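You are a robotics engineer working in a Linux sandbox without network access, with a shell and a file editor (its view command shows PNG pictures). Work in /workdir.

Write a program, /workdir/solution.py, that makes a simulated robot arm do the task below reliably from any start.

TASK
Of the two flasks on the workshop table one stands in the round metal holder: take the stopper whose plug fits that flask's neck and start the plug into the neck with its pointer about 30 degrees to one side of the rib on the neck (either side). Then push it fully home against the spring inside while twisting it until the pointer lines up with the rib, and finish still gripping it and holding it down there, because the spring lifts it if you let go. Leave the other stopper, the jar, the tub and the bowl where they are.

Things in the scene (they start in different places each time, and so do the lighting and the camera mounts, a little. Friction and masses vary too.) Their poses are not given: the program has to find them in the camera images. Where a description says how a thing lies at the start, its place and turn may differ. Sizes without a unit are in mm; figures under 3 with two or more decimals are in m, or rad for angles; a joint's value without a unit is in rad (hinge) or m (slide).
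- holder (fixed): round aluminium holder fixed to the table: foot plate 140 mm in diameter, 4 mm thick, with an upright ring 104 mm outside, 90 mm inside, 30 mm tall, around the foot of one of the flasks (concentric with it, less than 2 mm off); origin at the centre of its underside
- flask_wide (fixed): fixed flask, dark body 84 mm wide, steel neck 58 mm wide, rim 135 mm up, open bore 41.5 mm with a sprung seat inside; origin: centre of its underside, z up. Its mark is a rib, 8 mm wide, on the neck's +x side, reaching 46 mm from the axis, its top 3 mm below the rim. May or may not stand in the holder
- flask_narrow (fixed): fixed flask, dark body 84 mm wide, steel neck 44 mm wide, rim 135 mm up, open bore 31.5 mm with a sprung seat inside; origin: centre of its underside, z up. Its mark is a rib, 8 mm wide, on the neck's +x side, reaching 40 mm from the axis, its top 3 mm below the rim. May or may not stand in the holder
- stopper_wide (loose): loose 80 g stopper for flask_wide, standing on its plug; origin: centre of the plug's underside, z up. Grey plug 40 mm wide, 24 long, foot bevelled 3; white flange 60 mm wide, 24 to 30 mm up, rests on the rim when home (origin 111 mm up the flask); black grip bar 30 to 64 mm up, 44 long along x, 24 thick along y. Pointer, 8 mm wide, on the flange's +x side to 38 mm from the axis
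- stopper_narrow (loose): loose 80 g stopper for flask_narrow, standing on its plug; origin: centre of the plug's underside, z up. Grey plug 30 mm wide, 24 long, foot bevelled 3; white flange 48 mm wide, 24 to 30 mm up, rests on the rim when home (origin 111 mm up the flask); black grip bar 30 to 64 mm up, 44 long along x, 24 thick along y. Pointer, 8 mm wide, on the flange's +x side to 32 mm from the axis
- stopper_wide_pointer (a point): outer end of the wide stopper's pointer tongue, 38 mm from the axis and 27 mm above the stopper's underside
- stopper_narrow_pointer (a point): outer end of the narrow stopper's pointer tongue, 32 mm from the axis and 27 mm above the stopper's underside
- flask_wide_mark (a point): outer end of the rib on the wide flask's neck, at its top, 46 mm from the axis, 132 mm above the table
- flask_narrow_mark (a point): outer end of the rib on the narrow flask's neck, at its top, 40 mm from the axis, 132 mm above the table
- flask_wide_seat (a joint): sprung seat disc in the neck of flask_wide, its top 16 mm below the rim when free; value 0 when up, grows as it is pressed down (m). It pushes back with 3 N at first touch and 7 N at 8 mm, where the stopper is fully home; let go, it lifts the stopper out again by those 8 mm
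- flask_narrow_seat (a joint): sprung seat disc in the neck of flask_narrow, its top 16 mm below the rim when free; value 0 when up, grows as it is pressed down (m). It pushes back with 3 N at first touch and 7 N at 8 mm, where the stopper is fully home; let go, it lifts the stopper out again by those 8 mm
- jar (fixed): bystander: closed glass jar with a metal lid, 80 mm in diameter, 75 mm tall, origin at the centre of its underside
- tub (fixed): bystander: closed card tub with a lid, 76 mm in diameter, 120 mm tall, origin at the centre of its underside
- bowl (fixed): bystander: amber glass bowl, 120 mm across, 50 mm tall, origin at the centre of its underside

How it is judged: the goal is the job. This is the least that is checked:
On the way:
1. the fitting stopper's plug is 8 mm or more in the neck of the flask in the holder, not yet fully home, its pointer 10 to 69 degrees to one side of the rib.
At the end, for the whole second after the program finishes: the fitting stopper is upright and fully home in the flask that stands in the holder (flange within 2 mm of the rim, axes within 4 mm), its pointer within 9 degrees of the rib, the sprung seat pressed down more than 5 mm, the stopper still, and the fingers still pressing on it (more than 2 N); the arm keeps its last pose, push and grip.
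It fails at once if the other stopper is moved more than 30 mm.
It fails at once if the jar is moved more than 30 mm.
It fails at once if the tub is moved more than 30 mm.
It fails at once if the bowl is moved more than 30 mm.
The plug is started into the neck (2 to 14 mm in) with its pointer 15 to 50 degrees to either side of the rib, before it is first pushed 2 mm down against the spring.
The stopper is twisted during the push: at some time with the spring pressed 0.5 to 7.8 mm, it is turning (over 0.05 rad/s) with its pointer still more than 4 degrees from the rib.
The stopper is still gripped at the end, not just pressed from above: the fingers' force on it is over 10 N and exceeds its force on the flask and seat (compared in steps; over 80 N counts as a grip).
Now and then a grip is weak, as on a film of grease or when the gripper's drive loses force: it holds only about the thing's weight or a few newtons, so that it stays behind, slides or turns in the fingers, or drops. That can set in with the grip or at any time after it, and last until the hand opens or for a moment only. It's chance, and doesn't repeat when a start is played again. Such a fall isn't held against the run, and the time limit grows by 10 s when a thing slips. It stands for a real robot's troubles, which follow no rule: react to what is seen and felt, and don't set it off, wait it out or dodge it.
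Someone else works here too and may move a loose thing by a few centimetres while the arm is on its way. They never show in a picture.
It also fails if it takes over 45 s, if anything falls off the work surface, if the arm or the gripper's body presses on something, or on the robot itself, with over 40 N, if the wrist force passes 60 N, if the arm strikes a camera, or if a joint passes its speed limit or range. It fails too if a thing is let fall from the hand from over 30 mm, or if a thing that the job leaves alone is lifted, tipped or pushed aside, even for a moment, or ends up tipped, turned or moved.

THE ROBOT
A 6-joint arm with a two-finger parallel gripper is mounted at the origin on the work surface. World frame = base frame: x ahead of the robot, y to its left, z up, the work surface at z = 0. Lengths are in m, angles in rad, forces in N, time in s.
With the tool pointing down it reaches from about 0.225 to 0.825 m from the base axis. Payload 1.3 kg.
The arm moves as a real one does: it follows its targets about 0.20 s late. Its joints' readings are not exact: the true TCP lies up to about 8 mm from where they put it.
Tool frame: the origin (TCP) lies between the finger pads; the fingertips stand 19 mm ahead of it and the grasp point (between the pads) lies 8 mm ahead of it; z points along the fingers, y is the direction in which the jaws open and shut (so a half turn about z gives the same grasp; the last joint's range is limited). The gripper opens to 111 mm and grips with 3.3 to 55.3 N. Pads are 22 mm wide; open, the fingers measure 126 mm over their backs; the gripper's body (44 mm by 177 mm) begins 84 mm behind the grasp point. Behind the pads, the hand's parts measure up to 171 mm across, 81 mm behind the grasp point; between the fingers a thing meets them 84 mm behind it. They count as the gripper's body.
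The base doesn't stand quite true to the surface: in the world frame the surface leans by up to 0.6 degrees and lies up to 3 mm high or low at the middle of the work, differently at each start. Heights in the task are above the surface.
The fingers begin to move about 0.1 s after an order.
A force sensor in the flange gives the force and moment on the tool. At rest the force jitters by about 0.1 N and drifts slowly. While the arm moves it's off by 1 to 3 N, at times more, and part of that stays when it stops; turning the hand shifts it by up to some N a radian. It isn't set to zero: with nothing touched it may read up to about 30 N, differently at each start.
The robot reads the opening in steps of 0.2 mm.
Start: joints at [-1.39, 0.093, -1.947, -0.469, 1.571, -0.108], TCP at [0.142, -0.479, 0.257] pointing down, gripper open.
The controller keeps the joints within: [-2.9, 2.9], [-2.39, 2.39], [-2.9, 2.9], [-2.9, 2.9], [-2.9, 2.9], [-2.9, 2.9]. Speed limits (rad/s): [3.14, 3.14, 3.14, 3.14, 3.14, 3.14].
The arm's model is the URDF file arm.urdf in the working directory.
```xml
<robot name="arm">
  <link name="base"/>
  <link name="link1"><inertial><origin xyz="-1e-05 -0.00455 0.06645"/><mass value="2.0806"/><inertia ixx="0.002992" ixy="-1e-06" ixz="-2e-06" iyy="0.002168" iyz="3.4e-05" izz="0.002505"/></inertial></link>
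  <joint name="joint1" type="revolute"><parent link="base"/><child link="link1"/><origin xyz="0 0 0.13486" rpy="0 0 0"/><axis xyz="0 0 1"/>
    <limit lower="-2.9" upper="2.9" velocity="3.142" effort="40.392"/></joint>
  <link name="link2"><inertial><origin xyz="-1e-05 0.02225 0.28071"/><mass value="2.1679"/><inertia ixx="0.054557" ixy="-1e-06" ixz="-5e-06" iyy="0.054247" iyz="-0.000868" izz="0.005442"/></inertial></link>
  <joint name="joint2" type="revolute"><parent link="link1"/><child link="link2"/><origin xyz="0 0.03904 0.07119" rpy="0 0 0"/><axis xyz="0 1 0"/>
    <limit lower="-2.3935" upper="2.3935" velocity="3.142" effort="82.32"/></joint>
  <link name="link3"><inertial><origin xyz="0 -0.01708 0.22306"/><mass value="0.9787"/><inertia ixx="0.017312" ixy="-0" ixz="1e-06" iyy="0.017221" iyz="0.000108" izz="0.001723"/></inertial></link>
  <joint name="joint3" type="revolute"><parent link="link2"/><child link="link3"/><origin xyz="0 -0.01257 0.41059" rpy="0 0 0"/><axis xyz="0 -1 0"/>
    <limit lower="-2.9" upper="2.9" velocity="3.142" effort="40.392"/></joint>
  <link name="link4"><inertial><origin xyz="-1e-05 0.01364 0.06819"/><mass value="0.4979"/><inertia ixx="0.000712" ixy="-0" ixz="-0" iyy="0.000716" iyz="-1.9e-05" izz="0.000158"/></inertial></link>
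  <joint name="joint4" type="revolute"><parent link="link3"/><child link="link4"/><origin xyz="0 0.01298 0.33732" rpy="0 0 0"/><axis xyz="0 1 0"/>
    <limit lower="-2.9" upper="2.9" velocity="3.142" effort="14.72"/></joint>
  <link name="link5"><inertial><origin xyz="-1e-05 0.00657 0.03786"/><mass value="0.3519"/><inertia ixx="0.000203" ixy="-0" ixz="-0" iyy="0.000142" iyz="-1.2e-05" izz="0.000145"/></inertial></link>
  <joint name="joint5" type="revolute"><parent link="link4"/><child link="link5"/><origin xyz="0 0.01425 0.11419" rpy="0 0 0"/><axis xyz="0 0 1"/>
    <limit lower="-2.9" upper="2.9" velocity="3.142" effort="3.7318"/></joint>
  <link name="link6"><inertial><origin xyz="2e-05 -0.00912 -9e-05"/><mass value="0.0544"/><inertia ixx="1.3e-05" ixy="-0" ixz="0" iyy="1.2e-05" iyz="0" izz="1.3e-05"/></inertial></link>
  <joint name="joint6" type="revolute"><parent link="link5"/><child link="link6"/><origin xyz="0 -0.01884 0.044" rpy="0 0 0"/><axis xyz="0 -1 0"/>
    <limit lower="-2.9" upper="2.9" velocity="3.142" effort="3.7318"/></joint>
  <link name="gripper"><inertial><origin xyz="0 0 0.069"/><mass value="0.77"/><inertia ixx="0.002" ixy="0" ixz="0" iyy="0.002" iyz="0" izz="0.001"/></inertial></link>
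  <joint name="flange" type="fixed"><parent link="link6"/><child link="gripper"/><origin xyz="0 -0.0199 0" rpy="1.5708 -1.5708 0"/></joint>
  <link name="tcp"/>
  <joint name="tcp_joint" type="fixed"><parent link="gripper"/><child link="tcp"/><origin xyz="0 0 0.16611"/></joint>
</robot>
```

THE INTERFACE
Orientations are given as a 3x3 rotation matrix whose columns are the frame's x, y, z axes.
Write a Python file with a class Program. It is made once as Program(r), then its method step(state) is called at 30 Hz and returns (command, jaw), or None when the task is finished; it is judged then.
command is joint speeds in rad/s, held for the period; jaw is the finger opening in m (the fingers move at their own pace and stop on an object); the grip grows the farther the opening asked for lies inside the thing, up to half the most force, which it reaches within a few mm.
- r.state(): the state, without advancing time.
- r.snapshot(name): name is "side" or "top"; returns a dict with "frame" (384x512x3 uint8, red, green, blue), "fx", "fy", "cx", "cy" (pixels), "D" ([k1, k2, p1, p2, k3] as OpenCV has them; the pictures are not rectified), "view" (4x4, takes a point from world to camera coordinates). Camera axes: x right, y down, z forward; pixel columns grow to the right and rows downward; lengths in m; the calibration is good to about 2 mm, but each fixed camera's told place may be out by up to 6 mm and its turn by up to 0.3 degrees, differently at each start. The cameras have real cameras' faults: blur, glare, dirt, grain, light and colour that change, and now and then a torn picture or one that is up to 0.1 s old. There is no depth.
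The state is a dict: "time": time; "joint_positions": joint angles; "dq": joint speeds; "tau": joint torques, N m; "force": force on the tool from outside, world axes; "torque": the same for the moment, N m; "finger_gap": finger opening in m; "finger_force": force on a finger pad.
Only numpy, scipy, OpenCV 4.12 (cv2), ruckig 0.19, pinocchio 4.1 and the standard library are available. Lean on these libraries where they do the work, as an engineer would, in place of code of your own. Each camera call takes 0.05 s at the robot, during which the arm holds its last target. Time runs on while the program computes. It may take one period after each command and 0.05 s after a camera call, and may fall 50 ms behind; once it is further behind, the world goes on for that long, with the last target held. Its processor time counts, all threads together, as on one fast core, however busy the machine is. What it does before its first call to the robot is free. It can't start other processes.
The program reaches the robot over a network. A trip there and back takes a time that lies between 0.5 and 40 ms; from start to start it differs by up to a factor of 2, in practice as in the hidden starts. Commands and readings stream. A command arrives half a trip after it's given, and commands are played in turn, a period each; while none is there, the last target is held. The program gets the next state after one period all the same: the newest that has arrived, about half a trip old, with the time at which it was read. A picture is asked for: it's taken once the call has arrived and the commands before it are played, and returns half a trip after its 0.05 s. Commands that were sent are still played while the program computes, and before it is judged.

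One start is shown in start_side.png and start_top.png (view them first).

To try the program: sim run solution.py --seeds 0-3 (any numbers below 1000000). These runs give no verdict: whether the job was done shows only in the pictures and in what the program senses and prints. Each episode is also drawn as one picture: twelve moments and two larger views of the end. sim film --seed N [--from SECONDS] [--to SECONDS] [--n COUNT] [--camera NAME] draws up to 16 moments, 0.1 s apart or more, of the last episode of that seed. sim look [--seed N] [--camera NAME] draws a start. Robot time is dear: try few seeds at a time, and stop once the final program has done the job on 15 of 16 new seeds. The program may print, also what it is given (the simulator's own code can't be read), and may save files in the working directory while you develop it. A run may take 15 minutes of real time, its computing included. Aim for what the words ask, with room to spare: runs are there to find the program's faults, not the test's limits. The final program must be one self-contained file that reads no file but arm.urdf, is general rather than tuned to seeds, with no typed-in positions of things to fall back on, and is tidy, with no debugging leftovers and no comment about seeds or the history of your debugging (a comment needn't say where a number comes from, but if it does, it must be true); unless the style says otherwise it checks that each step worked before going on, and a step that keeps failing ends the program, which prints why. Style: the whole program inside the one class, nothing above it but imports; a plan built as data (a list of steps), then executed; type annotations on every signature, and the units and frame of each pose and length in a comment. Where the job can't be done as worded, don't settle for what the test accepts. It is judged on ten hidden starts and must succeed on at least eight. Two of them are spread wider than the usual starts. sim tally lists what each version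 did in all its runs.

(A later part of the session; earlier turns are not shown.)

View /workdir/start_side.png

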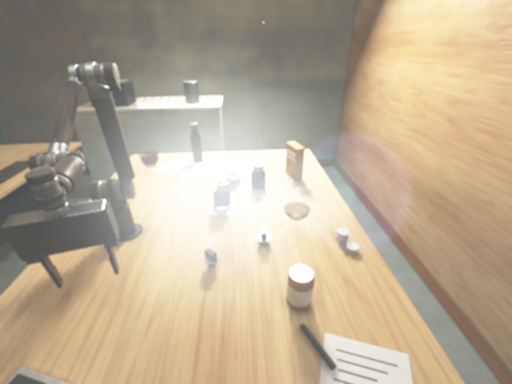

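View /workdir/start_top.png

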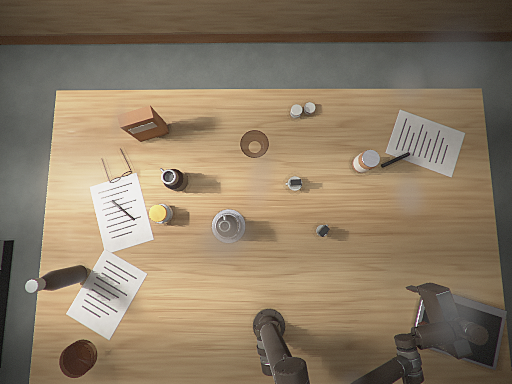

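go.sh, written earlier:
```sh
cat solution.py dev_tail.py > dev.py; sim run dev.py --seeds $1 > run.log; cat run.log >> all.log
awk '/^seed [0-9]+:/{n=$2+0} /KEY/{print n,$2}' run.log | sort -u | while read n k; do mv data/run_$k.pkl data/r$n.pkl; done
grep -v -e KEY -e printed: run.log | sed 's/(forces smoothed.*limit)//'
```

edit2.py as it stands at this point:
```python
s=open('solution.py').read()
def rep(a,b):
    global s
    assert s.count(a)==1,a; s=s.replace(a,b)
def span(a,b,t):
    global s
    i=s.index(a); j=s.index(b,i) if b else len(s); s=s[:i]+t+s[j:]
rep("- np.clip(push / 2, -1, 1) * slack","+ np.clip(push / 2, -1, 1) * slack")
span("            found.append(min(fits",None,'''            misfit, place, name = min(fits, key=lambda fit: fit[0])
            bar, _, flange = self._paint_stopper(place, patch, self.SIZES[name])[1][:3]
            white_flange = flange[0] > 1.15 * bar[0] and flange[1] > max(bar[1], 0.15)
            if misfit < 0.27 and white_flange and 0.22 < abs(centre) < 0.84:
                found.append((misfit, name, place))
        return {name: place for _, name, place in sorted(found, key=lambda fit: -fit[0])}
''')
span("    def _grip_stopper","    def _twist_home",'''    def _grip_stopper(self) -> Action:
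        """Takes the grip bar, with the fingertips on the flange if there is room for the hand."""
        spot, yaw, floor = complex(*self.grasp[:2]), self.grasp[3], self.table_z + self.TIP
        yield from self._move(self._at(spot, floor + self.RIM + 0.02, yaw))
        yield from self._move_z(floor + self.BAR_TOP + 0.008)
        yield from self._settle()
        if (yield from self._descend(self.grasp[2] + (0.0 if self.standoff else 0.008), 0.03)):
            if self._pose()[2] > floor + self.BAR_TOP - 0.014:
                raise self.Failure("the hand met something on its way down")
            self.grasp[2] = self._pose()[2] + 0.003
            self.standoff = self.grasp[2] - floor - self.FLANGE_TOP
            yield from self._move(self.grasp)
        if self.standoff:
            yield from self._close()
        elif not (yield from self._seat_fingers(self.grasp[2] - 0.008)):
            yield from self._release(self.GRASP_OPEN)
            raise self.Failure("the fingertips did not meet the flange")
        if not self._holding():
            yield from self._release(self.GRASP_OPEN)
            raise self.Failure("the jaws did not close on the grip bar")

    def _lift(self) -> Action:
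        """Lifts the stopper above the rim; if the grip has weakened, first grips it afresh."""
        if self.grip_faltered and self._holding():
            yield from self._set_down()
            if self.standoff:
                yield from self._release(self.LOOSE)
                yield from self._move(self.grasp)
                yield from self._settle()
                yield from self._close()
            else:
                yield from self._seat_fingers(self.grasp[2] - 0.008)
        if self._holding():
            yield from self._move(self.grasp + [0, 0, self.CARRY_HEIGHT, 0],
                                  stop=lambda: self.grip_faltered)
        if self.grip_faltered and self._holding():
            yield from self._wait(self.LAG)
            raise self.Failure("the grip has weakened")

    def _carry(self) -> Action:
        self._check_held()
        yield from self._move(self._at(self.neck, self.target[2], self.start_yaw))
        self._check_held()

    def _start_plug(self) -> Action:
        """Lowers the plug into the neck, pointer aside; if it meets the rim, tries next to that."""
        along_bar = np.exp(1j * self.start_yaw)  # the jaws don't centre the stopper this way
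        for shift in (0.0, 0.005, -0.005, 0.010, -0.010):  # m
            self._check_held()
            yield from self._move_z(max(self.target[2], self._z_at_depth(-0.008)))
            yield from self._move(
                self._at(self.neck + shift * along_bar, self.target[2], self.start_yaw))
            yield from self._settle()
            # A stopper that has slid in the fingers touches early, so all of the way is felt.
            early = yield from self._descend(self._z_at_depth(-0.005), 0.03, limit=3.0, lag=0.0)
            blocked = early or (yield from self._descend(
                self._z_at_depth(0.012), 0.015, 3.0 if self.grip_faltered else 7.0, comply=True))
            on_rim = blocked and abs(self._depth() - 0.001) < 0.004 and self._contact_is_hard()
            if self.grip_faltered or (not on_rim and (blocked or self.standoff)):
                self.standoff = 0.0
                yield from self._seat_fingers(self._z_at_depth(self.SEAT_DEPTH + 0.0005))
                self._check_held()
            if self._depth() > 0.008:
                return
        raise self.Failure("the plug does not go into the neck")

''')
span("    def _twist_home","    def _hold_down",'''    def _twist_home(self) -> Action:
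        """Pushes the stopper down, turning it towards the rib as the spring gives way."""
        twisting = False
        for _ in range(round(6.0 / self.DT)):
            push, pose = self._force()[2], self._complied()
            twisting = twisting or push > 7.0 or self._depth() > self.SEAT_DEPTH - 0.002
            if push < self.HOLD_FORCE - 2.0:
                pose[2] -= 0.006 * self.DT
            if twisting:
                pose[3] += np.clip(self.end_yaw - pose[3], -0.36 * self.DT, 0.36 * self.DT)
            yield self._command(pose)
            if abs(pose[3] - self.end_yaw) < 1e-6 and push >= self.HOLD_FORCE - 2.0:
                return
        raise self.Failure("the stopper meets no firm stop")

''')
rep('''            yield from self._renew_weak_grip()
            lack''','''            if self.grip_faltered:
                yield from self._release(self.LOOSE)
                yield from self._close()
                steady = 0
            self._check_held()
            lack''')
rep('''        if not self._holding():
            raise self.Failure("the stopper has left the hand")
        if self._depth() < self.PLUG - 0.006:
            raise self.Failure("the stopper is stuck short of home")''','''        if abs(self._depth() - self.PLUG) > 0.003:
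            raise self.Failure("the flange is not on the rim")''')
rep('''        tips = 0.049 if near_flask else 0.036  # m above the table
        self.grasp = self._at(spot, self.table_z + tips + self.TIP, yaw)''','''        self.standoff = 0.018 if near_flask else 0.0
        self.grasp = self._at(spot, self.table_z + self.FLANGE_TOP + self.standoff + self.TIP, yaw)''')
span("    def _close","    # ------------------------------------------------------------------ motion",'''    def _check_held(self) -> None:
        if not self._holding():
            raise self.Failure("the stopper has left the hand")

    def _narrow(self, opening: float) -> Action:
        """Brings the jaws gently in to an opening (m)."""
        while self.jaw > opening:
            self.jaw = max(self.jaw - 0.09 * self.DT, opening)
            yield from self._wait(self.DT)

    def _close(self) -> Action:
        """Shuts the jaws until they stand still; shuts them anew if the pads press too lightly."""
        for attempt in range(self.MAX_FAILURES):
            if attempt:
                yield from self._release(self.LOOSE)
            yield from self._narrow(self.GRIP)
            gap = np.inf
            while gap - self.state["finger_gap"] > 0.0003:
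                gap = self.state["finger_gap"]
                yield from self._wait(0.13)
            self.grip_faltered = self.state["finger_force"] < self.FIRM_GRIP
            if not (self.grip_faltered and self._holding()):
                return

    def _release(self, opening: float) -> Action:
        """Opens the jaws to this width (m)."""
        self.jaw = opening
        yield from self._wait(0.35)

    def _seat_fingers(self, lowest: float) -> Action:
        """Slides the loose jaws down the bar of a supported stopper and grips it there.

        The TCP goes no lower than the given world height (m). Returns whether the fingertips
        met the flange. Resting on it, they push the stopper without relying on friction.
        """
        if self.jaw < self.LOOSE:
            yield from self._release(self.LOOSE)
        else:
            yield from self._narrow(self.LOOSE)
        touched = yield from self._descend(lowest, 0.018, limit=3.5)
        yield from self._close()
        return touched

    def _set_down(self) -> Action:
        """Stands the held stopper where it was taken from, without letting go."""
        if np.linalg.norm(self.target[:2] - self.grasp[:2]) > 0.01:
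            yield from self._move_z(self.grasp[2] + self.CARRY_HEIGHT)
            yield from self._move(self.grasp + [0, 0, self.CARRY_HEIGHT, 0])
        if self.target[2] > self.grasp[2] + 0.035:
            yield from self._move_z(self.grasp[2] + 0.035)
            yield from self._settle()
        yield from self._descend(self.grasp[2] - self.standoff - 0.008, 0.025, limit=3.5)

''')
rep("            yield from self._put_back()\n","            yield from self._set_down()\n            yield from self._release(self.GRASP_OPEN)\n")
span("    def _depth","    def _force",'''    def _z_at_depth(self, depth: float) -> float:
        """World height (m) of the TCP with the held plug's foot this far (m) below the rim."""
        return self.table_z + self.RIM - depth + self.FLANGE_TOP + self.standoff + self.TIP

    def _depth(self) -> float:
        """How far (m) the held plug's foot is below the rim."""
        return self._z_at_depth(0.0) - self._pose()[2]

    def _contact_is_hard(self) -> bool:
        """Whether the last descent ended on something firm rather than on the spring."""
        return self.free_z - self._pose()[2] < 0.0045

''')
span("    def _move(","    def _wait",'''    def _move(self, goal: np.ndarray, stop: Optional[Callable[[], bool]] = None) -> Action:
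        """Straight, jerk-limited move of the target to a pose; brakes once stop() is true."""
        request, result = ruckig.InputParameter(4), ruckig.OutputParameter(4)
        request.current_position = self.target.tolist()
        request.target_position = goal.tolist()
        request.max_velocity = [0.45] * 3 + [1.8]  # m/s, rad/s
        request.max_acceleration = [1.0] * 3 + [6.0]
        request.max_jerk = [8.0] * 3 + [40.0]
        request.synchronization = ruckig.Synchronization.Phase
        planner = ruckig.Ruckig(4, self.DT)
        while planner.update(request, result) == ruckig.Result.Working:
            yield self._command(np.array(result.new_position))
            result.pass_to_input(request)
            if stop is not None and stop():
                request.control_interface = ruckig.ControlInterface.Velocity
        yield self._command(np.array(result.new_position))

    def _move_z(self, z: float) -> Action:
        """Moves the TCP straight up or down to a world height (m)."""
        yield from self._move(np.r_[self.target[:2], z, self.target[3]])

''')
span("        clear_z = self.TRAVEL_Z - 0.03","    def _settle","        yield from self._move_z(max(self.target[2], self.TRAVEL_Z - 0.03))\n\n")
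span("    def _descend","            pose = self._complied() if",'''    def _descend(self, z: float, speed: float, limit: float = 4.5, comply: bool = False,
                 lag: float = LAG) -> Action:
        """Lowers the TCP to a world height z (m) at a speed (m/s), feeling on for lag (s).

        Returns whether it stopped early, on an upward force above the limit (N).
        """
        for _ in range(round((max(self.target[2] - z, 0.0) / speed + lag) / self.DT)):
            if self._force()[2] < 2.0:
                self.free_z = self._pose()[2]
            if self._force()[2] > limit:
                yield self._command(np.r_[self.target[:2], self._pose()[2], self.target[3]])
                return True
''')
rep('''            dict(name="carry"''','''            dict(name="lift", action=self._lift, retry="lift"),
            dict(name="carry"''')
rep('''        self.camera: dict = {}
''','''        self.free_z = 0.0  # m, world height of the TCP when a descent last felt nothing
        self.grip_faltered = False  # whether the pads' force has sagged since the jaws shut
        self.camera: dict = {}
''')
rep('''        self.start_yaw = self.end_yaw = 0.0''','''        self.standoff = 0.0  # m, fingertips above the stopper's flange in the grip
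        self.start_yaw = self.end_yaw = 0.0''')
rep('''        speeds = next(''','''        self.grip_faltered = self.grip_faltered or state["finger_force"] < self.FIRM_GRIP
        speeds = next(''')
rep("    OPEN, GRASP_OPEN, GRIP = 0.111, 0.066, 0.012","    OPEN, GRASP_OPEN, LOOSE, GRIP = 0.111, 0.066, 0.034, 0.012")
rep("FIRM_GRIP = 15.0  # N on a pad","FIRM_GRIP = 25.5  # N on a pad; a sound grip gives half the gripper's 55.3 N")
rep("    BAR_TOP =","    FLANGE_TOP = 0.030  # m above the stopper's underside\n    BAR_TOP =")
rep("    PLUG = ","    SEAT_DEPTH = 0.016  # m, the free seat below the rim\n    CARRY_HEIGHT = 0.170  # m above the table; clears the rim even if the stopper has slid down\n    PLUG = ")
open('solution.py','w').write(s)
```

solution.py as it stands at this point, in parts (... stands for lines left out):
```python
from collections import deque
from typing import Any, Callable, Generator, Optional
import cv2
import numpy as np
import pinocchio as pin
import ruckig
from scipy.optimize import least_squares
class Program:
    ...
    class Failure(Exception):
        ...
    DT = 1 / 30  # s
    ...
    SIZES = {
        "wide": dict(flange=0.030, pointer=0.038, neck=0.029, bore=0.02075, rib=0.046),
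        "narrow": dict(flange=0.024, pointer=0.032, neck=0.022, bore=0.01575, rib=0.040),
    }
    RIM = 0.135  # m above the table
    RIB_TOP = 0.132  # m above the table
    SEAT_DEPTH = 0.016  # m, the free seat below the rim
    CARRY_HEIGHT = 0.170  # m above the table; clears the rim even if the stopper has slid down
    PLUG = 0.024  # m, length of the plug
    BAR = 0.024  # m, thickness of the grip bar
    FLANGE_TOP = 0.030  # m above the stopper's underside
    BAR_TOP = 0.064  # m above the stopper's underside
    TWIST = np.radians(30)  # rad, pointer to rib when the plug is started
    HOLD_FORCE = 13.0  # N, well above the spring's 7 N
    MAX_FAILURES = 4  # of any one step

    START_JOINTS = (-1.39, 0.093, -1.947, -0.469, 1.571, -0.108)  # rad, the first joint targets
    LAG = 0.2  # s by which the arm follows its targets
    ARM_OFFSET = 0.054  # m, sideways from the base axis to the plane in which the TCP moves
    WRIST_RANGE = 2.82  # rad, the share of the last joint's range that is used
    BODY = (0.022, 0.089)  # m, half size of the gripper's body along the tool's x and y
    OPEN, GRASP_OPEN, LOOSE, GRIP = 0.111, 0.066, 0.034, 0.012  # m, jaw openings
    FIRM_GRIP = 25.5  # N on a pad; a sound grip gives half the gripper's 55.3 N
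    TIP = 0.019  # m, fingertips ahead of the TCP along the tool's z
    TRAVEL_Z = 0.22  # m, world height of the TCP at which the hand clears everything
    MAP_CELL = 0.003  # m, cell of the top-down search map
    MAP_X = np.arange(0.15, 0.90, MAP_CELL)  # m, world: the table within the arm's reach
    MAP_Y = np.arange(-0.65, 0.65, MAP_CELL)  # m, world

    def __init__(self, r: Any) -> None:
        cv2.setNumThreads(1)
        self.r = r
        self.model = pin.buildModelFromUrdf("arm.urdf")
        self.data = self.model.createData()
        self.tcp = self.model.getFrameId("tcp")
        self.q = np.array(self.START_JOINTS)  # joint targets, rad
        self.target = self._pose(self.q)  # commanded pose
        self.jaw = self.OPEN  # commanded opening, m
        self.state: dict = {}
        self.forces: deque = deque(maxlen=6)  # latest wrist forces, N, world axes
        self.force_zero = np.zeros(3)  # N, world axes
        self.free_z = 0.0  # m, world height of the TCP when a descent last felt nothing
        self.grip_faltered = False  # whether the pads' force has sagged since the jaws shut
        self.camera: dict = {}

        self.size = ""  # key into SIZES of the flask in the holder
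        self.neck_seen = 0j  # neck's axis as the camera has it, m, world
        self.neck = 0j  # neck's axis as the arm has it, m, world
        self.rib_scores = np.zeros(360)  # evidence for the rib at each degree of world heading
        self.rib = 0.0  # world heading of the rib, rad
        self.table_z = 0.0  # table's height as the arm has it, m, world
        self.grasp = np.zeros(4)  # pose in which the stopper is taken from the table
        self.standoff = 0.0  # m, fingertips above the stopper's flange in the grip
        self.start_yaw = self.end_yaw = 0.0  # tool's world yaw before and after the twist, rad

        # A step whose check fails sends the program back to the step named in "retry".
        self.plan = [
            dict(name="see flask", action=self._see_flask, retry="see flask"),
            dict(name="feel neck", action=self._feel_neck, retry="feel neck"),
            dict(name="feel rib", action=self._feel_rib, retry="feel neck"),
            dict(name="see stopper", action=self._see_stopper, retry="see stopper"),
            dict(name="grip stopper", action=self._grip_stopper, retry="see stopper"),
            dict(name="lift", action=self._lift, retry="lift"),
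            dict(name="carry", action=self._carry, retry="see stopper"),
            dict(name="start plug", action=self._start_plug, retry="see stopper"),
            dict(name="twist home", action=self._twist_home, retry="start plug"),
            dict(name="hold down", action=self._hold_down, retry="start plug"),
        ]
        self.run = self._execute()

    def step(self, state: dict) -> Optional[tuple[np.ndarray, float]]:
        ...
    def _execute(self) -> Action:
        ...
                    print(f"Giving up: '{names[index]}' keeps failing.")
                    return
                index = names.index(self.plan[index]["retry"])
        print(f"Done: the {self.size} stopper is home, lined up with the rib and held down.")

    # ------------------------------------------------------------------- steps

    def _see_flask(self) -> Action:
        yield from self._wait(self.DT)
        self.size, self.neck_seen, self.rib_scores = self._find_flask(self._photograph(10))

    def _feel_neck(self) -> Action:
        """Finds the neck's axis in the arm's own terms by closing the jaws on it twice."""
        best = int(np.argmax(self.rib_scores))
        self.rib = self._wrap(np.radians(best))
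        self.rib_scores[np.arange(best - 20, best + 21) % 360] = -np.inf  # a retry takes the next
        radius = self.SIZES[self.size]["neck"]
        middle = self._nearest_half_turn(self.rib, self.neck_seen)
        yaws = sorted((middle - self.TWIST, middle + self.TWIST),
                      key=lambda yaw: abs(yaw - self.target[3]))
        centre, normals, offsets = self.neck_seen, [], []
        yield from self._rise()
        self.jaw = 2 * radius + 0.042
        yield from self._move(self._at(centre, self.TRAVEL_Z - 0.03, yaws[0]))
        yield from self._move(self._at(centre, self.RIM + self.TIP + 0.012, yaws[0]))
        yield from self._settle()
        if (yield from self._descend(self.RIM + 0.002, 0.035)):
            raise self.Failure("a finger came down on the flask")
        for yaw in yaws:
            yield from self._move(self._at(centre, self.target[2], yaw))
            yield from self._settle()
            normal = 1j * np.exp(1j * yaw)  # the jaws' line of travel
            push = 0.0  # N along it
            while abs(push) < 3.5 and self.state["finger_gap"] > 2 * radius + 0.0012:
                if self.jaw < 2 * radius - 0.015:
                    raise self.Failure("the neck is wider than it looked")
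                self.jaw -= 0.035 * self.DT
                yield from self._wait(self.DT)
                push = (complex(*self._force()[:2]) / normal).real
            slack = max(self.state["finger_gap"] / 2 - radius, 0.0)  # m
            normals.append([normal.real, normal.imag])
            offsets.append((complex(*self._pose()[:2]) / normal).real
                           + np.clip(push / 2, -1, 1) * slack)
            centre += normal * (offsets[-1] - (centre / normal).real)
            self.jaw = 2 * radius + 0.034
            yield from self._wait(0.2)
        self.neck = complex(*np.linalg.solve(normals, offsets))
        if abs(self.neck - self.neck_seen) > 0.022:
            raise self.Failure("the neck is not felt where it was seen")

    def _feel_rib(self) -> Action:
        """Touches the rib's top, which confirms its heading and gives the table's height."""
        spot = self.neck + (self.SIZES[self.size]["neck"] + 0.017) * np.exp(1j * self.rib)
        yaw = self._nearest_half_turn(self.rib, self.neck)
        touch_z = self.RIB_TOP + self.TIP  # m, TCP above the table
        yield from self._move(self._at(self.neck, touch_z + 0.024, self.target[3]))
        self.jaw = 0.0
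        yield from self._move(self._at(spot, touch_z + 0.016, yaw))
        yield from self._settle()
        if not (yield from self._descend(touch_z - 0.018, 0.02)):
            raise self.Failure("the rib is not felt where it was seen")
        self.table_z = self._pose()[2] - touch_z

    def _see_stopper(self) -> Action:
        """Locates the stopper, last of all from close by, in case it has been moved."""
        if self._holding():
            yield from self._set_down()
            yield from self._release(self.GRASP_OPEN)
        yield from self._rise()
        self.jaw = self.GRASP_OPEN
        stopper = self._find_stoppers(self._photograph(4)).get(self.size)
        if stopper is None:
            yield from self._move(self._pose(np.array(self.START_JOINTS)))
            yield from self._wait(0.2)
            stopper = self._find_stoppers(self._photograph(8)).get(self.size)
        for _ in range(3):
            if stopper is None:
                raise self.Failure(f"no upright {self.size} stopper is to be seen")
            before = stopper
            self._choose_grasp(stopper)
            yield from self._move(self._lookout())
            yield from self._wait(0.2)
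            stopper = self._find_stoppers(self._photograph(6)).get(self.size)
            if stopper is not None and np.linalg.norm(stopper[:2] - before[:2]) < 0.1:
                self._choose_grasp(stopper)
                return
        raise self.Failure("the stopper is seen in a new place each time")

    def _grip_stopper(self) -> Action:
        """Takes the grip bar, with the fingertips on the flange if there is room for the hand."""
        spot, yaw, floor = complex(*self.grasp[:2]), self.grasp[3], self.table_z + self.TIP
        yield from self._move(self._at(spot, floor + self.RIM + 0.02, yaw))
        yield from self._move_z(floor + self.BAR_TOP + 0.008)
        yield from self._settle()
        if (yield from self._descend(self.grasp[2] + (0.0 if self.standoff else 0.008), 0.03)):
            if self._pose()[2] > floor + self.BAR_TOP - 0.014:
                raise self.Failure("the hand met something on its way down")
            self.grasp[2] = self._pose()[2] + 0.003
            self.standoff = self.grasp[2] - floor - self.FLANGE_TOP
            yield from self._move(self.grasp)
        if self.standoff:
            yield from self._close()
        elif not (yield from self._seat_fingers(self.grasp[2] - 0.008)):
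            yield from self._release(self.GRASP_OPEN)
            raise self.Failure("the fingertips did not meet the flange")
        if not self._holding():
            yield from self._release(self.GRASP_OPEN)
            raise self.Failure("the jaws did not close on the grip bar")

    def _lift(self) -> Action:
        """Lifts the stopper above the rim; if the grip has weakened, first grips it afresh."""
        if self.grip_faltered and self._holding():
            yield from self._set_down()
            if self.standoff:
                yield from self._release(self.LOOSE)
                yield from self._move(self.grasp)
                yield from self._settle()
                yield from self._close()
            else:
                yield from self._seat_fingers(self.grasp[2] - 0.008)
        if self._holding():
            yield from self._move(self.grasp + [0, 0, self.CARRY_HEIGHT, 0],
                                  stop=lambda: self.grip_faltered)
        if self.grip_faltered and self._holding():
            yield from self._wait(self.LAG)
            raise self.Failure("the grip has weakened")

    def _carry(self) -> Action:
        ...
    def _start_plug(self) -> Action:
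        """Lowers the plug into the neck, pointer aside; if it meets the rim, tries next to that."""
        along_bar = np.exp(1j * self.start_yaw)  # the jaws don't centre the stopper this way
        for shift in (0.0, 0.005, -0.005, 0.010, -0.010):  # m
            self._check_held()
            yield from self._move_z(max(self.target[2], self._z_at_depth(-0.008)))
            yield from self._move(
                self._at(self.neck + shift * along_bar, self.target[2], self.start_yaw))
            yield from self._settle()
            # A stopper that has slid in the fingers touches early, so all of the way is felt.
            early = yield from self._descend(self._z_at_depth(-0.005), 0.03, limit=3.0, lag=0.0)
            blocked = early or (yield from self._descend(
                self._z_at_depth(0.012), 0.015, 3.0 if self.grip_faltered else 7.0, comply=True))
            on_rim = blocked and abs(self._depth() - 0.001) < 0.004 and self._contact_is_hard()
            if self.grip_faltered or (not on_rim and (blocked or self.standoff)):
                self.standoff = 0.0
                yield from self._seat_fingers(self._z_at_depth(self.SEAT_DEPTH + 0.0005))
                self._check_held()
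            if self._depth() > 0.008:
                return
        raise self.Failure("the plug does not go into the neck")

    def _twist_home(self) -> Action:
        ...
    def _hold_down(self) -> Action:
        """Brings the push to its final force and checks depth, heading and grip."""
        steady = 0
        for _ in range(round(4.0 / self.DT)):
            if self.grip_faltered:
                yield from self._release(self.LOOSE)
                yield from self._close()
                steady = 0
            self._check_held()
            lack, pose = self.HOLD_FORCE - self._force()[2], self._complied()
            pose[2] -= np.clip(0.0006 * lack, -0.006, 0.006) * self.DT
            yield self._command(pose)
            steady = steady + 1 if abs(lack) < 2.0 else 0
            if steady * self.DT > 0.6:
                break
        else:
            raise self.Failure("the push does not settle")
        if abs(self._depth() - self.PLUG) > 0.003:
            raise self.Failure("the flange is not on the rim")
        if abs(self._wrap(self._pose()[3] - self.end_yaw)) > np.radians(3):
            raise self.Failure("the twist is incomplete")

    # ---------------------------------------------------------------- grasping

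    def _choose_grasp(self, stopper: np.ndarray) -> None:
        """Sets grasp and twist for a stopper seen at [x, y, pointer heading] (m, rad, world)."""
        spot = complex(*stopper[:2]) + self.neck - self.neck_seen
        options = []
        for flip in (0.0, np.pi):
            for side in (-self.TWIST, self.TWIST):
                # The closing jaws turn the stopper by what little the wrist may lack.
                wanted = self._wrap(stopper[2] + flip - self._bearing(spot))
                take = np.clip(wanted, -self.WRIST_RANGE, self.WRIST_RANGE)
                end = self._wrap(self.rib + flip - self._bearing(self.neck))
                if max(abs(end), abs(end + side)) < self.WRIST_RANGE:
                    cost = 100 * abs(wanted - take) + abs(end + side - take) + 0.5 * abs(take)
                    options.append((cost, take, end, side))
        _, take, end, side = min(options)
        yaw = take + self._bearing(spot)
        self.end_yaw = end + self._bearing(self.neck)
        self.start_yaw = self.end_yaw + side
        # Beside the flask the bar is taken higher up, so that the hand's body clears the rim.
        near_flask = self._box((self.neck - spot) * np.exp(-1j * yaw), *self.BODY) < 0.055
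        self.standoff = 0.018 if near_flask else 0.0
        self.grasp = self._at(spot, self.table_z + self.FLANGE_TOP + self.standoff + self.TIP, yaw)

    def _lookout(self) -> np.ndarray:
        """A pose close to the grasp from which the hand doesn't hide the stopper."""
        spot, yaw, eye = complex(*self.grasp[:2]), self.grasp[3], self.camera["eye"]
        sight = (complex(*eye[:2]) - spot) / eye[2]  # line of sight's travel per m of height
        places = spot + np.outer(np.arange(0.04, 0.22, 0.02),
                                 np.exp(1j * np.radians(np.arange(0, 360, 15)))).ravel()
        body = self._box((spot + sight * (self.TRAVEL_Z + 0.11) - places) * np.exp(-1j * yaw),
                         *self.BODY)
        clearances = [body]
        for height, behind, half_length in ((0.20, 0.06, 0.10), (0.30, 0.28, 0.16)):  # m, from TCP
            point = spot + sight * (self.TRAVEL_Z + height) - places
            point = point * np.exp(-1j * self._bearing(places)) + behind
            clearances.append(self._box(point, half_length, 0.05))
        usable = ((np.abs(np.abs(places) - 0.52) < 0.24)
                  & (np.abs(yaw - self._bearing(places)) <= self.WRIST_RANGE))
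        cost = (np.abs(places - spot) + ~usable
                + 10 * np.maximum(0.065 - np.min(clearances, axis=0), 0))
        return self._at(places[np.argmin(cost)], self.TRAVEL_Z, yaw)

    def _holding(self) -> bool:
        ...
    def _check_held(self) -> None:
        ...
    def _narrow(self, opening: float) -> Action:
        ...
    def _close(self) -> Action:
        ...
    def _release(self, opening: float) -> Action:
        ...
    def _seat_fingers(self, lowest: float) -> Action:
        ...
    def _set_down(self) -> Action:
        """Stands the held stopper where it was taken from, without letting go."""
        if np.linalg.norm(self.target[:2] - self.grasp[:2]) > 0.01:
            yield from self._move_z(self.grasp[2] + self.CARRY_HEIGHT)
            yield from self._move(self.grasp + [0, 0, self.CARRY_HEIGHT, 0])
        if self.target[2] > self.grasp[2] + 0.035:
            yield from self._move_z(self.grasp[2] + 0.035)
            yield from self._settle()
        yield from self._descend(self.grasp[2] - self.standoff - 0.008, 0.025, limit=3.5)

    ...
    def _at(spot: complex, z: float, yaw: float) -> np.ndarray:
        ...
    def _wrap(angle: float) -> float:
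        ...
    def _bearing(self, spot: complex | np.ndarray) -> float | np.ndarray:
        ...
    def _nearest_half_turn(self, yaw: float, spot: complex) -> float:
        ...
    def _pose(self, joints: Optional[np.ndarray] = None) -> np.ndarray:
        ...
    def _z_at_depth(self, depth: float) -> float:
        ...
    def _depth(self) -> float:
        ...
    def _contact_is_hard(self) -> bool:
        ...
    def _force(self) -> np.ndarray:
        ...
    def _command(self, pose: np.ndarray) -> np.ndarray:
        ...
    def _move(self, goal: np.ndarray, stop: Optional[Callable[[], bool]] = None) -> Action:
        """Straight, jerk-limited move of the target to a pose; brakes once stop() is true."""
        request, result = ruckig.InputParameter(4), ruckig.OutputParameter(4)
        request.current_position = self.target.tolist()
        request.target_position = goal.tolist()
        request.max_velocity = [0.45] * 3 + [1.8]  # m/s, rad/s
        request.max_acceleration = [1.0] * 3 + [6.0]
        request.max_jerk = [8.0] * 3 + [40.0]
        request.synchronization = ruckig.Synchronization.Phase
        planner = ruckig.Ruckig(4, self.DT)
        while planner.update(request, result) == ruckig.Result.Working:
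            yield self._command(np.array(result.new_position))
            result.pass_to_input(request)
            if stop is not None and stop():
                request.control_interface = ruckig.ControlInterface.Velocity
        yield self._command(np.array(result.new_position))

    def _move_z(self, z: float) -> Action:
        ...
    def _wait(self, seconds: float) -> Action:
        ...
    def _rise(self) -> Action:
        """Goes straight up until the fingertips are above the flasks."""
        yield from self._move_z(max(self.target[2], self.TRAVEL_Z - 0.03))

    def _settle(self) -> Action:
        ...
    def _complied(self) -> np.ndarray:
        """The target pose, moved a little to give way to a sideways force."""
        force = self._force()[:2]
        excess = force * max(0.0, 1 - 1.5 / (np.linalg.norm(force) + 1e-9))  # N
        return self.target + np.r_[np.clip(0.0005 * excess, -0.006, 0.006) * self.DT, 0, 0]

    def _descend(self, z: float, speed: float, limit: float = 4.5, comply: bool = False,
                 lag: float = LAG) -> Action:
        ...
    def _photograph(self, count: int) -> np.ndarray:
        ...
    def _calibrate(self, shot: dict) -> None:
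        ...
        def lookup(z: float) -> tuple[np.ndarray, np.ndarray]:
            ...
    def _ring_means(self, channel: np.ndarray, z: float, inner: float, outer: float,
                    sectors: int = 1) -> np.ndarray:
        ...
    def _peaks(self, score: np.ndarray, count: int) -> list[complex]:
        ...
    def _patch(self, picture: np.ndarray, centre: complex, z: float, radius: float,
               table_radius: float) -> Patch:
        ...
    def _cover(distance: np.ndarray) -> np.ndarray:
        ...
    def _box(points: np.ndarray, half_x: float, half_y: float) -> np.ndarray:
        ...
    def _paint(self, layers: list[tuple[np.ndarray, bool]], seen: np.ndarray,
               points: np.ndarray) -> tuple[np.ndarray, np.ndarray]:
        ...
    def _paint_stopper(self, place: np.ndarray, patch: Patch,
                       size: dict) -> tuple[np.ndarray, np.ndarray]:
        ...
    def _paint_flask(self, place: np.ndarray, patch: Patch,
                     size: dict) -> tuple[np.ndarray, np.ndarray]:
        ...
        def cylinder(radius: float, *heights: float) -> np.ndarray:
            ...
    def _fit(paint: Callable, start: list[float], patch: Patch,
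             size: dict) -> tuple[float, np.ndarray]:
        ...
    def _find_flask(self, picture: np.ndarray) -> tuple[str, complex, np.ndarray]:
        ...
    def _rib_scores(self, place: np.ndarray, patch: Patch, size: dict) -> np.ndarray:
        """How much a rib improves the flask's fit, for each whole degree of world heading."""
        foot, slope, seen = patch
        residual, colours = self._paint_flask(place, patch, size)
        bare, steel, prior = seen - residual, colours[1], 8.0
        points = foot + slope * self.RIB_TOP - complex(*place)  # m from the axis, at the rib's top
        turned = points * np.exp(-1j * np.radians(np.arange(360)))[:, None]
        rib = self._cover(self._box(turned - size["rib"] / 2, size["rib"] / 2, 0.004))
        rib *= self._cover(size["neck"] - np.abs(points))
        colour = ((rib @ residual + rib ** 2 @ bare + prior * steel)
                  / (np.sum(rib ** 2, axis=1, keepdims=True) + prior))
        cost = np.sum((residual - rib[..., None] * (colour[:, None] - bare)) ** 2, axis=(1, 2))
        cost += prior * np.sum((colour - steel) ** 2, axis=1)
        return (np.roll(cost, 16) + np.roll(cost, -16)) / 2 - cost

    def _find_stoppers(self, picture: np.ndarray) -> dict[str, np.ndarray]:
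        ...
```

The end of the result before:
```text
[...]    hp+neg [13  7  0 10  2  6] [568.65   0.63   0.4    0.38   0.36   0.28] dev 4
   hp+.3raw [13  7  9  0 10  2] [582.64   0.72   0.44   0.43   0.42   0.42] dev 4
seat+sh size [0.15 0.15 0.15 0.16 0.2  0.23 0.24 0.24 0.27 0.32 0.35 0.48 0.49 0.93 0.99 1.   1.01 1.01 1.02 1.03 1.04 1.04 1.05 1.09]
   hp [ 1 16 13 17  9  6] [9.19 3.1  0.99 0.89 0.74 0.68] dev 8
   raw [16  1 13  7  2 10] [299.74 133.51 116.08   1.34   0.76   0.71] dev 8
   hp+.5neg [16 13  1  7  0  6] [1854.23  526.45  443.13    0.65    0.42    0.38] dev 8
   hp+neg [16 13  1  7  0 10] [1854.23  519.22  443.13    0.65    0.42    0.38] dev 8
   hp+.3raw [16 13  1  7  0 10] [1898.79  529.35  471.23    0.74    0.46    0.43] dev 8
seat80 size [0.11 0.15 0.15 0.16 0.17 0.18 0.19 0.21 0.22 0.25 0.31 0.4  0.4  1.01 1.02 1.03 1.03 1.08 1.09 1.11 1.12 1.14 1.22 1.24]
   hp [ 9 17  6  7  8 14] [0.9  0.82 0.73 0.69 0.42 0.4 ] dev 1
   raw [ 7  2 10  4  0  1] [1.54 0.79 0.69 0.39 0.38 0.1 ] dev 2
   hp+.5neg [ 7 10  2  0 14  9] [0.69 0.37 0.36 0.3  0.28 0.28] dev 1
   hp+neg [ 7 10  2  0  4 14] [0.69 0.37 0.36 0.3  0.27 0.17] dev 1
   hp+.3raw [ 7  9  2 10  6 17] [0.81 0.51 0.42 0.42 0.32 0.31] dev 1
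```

```bash
cd /workdir; cat > edit3.py <<'E'
exec(open('edit2.py').read().split('rep("- np.clip')[0])
rep("        return (np.roll(cost, 16) + np.roll(cost, -16)) / 2 - cost",
"""        gain = np.sum(residual ** 2) - cost
        # A rib stands out from the headings beside it, and must not make the fit worse.
        return gain - (np.roll(gain, 16) + np.roll(gain, -16)) / 2 + np.minimum(gain, 0)""")
rep('dict(name="see flask", action=self._see_flask, retry="see flask")','dict(name="survey", action=self._survey, retry="survey")')
span("    def _see_flask","        radius = self.SIZES",'''    def _survey(self) -> Action:
        """Finds the flask in the holder and its stopper while the arm is out of the way."""
        yield from self._wait(self.DT)
        picture = self._photograph(10)
        self.size, self.neck_seen, self.rib_scores = self._find_flask(picture)
        self.stopper = self._find_stoppers(picture).get(self.size)
        if self.stopper is None:
            raise self.Failure(f"no upright {self.size} stopper is to be seen")

    def _feel_neck(self) -> Action:
        """Finds the neck's axis in the arm's own terms by closing the jaws on it twice."""
        best = int(np.argmax(self.rib_scores))
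        self.rib = self._wrap(np.radians(best))
        self.rib_scores[np.arange(best - 20, best + 21) % 360] = -np.inf  # a retry takes the next
        if self.felt_at and all(abs(self._wrap(at - self.rib)) > 0.75 for at in self.felt_at):
            return  # felt already, and not where this rib would have been in the way
        self.felt_at = []
''')
rep("centre, normals, offsets = self.neck_seen, [], []","centre, normals, offsets, headings = self.neck_seen * self.REACH_SCALE, [], [], []")
rep("self.RIM + self.TIP + 0.012, yaws[0]","self.RIM + self.TIP + 0.016, yaws[0]")
rep("self._descend(self.RIM + 0.002, 0.035)","self._descend(self.RIM + 0.005, 0.035)")
rep('''            self.jaw = 2 * radius + 0.034
''','''            headings.append(np.angle(-push * normal))
            self.jaw = 2 * radius + 0.034
''')
rep('''        if abs(self.neck - self.neck_seen) > 0.022:
            raise self.Failure("the neck is not felt where it was seen")
''','''        if abs(self.neck - self.neck_seen * self.REACH_SCALE) > 0.022:
            raise self.Failure("the neck is not felt where it was seen")
        self.felt_at = headings
''')
rep('''        yield from self._move(self._at(self.neck, touch_z + 0.024, self.target[3]))''','''        yield from self._move_z(touch_z + 0.028)''')
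rep("touch_z + 0.016, yaw","touch_z + 0.019, yaw")
rep("touch_z - 0.018","touch_z - 0.015")
span("        stopper = self._find_stoppers(self._photograph(4))","    def _grip_stopper",'''        for _ in range(4):
            self._choose_grasp()
            yield from self._move(self._lookout())
            yield from self._wait(self.LAG)
            seen = self._find_stoppers(self._photograph(6)).get(self.size)
            unmoved = seen is not None and np.linalg.norm(seen[:2] - self.stopper[:2]) < 0.012
            if seen is None:
                yield from self._move(self._pose(np.array(self.START_JOINTS)))
                yield from self._wait(self.LAG)
                seen = self._find_stoppers(self._photograph(8)).get(self.size)
            if seen is None:
                raise self.Failure(f"no upright {self.size} stopper is to be seen")
            self.stopper = seen
            if unmoved:
                self._choose_grasp()
                return
        raise self.Failure("the stopper is never seen twice in the same place")

''')
rep('''        spot, yaw, floor = complex(*self.grasp[:2]), self.grasp[3], self.table_z + self.TIP
        yield from self._move(self._at(spot, floor + self.RIM + 0.02, yaw))
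        yield from self._move_z(floor + self.BAR_TOP + 0.008)''','''        floor = self.table_z + self.TIP  # m, world height of the TCP with the tips on the table
        yield from self._move(np.r_[self.grasp[:2], self.target[2], self.grasp[3]])
        yield from self._move_z(floor + self.BAR_TOP + 0.009)''')
rep("(0.0 if self.standoff else 0.008)","(0.0 if self.standoff else 0.011)")
s=s.replace("self.grasp[2] - 0.008","self.grasp[2] - 0.013").replace("self.standoff - 0.008","self.standoff - 0.013")
rep('''    def _choose_grasp(self, stopper: np.ndarray) -> None:
        """Sets grasp and twist for a stopper seen at [x, y, pointer heading] (m, rad, world)."""
        spot = complex(*stopper[:2]) + self.neck - self.neck_seen''','''    def _choose_grasp(self) -> None:
        """Sets the grasp and the side to twist from, so that the wrist stays within its range."""
        spot = self.neck + (complex(*self.stopper[:2]) - self.neck_seen) * self.REACH_SCALE''')
rep("self._wrap(stopper[2] + flip","self._wrap(self.stopper[2] + flip")
rep("        sight = (","        z = self.table_z + self.RIM + self.TIP + 0.015  # m, world: fingertips above the flasks\n        sight = (")
rep('''sight * (self.TRAVEL_Z + 0.11) - places) * np.exp(-1j * yaw),
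                         *self.BODY)
        clearances = [body]
''','''sight * (z + 0.11) - places) * np.exp(-1j * yaw), *self.BODY)
        clearances = [body]  # m from the line of sight; wrist and forearm follow
''')
rep("(self.TRAVEL_Z + height)","(z + height)"); rep("places[np.argmin(cost)], self.TRAVEL_Z,","places[np.argmin(cost)], z,")
s=s.replace("self.TRAVEL_Z - 0.03","self.TRAVEL_Z"); rep("TRAVEL_Z = 0.22  # m, world height of the TCP at which the hand clears everything","TRAVEL_Z = 0.19  # m, world height of the TCP at which the empty hand clears the flasks")
rep('''        for shift in (0.0, 0.005, -0.005, 0.010, -0.010):  # m''','''        for shift in (0.0, 0.005, -0.005, 0.010, -0.010, 0.015, -0.015):  # m''')
rep('''            if self.grip_faltered or (not on_rim''','''            if shift == 0.0 and (complex(*self._force()[:2]) / along_bar).real < 0:
                along_bar = -along_bar  # the bevel pushes towards the bore
            if self.grip_faltered or (not on_rim''')
rep("steady + 1 if abs(lack) < 2.0 else 0","steady + 1 if abs(lack) < 2.5 and np.hypot(*self._force()[:2]) < 5.0 else 0")
rep("for _ in range(round(4.0 / self.DT))","for _ in range(round(5.0 / self.DT))")
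rep('''            raise self.Failure("the flange is not''','''            self.grip_faltered = True  # the stopper may not sit in the hand as believed
            raise self.Failure("the flange is not''')
rep("0.0005 * excess","0.0006 * excess"); rep("[0.45] * 3 + [1.8]","[0.45] * 3 + [1.7]")
rep("    WRIST_RANGE","    REACH_SCALE = 1.01  # horizontal distances as the arm has them over those the camera has\n    WRIST_RANGE")
rep("        self.rib_scores = np.zeros","        self.felt_at: list[float] = []  # world headings (rad) at which pads touched the neck\n        self.rib_scores = np.zeros")
rep("        self.grasp = np.zeros","        self.stopper: Optional[np.ndarray] = None  # seen [x, y, pointer heading], m, rad, world\n        self.grasp = np.zeros")
open('solution.py','w').write(s)
E
python3 edit3.py
cat > inj_tail.py <<'E'

Dev=Program
class Program(Dev):
    def step(s,st):
        o=Dev.step(s,st)
        if o is None or not s.marks: return o
        mode,delay,n={48:('grip stopper',.25,2),46:('lift',.4,2),55:('carry',.7,6),59:('start plug',1.2,4)}[int(s.neck_seen.real*100)]
        T=[float(m.split()[-1]) for m in s.marks if m.startswith(mode)]
        if T and st['time']>T[0]+delay and getattr(s,'k',0)<n+3:
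            s.k=getattr(s,'k',0)+1; return o[0],.0256
        return o
E
sed 's/dev_tail.py/dev_tail.py inj_tail.py/' go.sh > goi.sh; bash goi.sh 2,4,5,6
```

```text
seed 2: ran (42.44 s, 2.05 s of it while the program computed)
  peaks : {'wrist_N': 14.36, 'joint_speed': 0.54}; upsets: ['stopper_wide was moved 19 mm at 25.6 s']
     look 0.0 {'narrow': [648, -72, 112], 'wide': [391, -272, 104]}
    narrow rib -38 neck (0.461+0.103j) off (-2.7-2.1j) tz 4.8
     look 13.3 {'narrow': [648, -72, 113]}
     SAG 20.0
    21.8 s: 'carry' failed: the stopper has left the hand
     look 24.4 {}
     look 26.6 {'wide': [407, -282, 104]}
    26.6 s: 'see stopper' failed: no upright narrow stopper is to be seen
     look 29.0 {}
     look 31.3 {'wide': [407, -281, 104]}
    31.3 s: 'see stopper' failed: no upright narrow stopper is to be seen
     look 33.7 {}
     look 35.9 {'wide': [407, -281, 104]}
    35.9 s: 'see stopper' failed: no upright narrow stopper is to be seen
     look 38.3 {}
     look 40.6 {'wide': [407, -281, 104]}
    40.6 s: 'see stopper' failed: no upright narrow stopper is to be seen
    Giving up: 'see stopper' keeps failing.
    survey 0.0 | feel neck 8.7 | feel rib 11.4 | see stopper 13.3 | grip stopper 18.6 | lift 19.5
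seed 4: ran (37.93 s, 0.97 s of it while the program computed)
  peaks : {'wrist_N': 15.03, 'joint_speed': 0.69}
     look 0.0 {'narrow': [592, -144, 119], 'wide': [409, -111, -4]}
    narrow rib -2 neck (0.49+0.059j) off (8.3-1.2j) tz 8.6
     look 13.8 {'narrow': [592, -144, 119], 'wide': [408, -111, -2]}
     SAG 19.4
    19.9 s: 'carry' failed: the stopper has left the hand
     look 20.9 {'narrow': [576, -143, 117], 'wide': [408, -111, -2]}
     look 21.9 {'narrow': [577, -143, 117], 'wide': [408, -111, -2]}
    start plug depth 11.5 xy(bar frame) (-0.2-0.1j) F [-2.1 -0.6  0.6] ff 27.2 gap 24.3 yawerr 30.0
    hold down depth 23.8 xy(bar frame) (-0.9+0.4j) F [-0.8  0.1 12.1] ff 27.9 gap 24.3 yawerr 0.6
    Done: the narrow stopper is home, lined up with the rib and held down.
    survey 0.0 | feel neck 8.8 | feel rib 11.4 | see stopper 13.8 | grip stopper 19.0 | lift 19.9 | see stopper 21.9 | grip stopper 27.2 | lift 28.1 | carry 29.5 | start plug 32.1 | twist home 35.0 | hold down 36.6
seed 5: ran (42.66 s, 1.96 s of it while the program computed)
  peaks : {'wrist_N': 9.1, 'joint_speed': 0.75}
     look 0.0 {'narrow': [547, -125, 112], 'wide': [524, -30, -150]}
    wide rib -59 neck (0.555+0.166j) off (3.9+0.5j) tz 5.9
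     look 13.8 {'narrow': [547, -125, 111], 'wide': [523, -31, -150]}
     SAG 20.8
     SAG 22.1
    23.4 s: 'start plug' failed: the stopper has left the hand
     look 24.9 {'narrow': [547, -125, 111]}
     look 27.1 {'narrow': [547, -125, 112]}
    27.1 s: 'see stopper' failed: no upright wide stopper is to be seen
     look 29.5 {'narrow': [547, -125, 111]}
     look 31.7 {'narrow': [547, -125, 112]}
    31.7 s: 'see stopper' failed: no upright wide stopper is to be seen
     look 34.0 {'narrow': [547, -125, 111]}
     look 36.2 {'narrow': [547, -125, 112]}
    36.2 s: 'see stopper' failed: no upright wide stopper is to be seen
     look 38.6 {'narrow': [547, -125, 111]}
     look 40.8 {'narrow': [547, -125, 112]}
    40.8 s: 'see stopper' failed: no upright wide stopper is to be seen
    Giving up: 'see stopper' keeps failing.
    survey 0.0 | feel neck 9.1 | feel rib 11.8 | see stopper 13.8 | grip stopper 19.2 | lift 20.1 | carry 21.2
seed 6: ran (30.52 s, 0.57 s of it while the program computed)
  peaks : {'wrist_N': 19.71, 'joint_speed': 0.7}
     look 0.0 {'narrow': [518, -183, 104], 'wide': [586, -43, 106]}
    wide rib -23 neck (0.6+0.219j) off (7.1+1.9j) tz 8.6
     look 14.4 {'wide': [586, -43, 105]}
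    start plug depth 12.0 xy(bar frame) (-0.7+0.1j) F [-2.8 -0.9  1.7] ff 30.4 gap 23.9 yawerr 30.0
     SAG 26.1
    hold down depth 23.8 xy(bar frame) (2.4+0.1j) F [ 1.6  0.9 13.5] ff 30.1 gap 23.9 yawerr -0.1
    Done: the wide stopper is home, lined up with the rib and held down.
    survey 0.0 | feel neck 9.2 | feel rib 11.9 | see stopper 14.4 | grip stopper 19.7 | lift 20.7 | carry 22.1 | start plug 24.8 | twist home 27.6 | hold down 29.2
seed 2 drawn, picture: /workdir/pics/film_56_2.png
seed 4 drawn, picture: /workdir/pics/film_56_4.png
seed 5 drawn, picture: /workdir/pics/film_56_5.png
seed 6 drawn, picture: /workdir/pics/film_56_6.png
4 run
```

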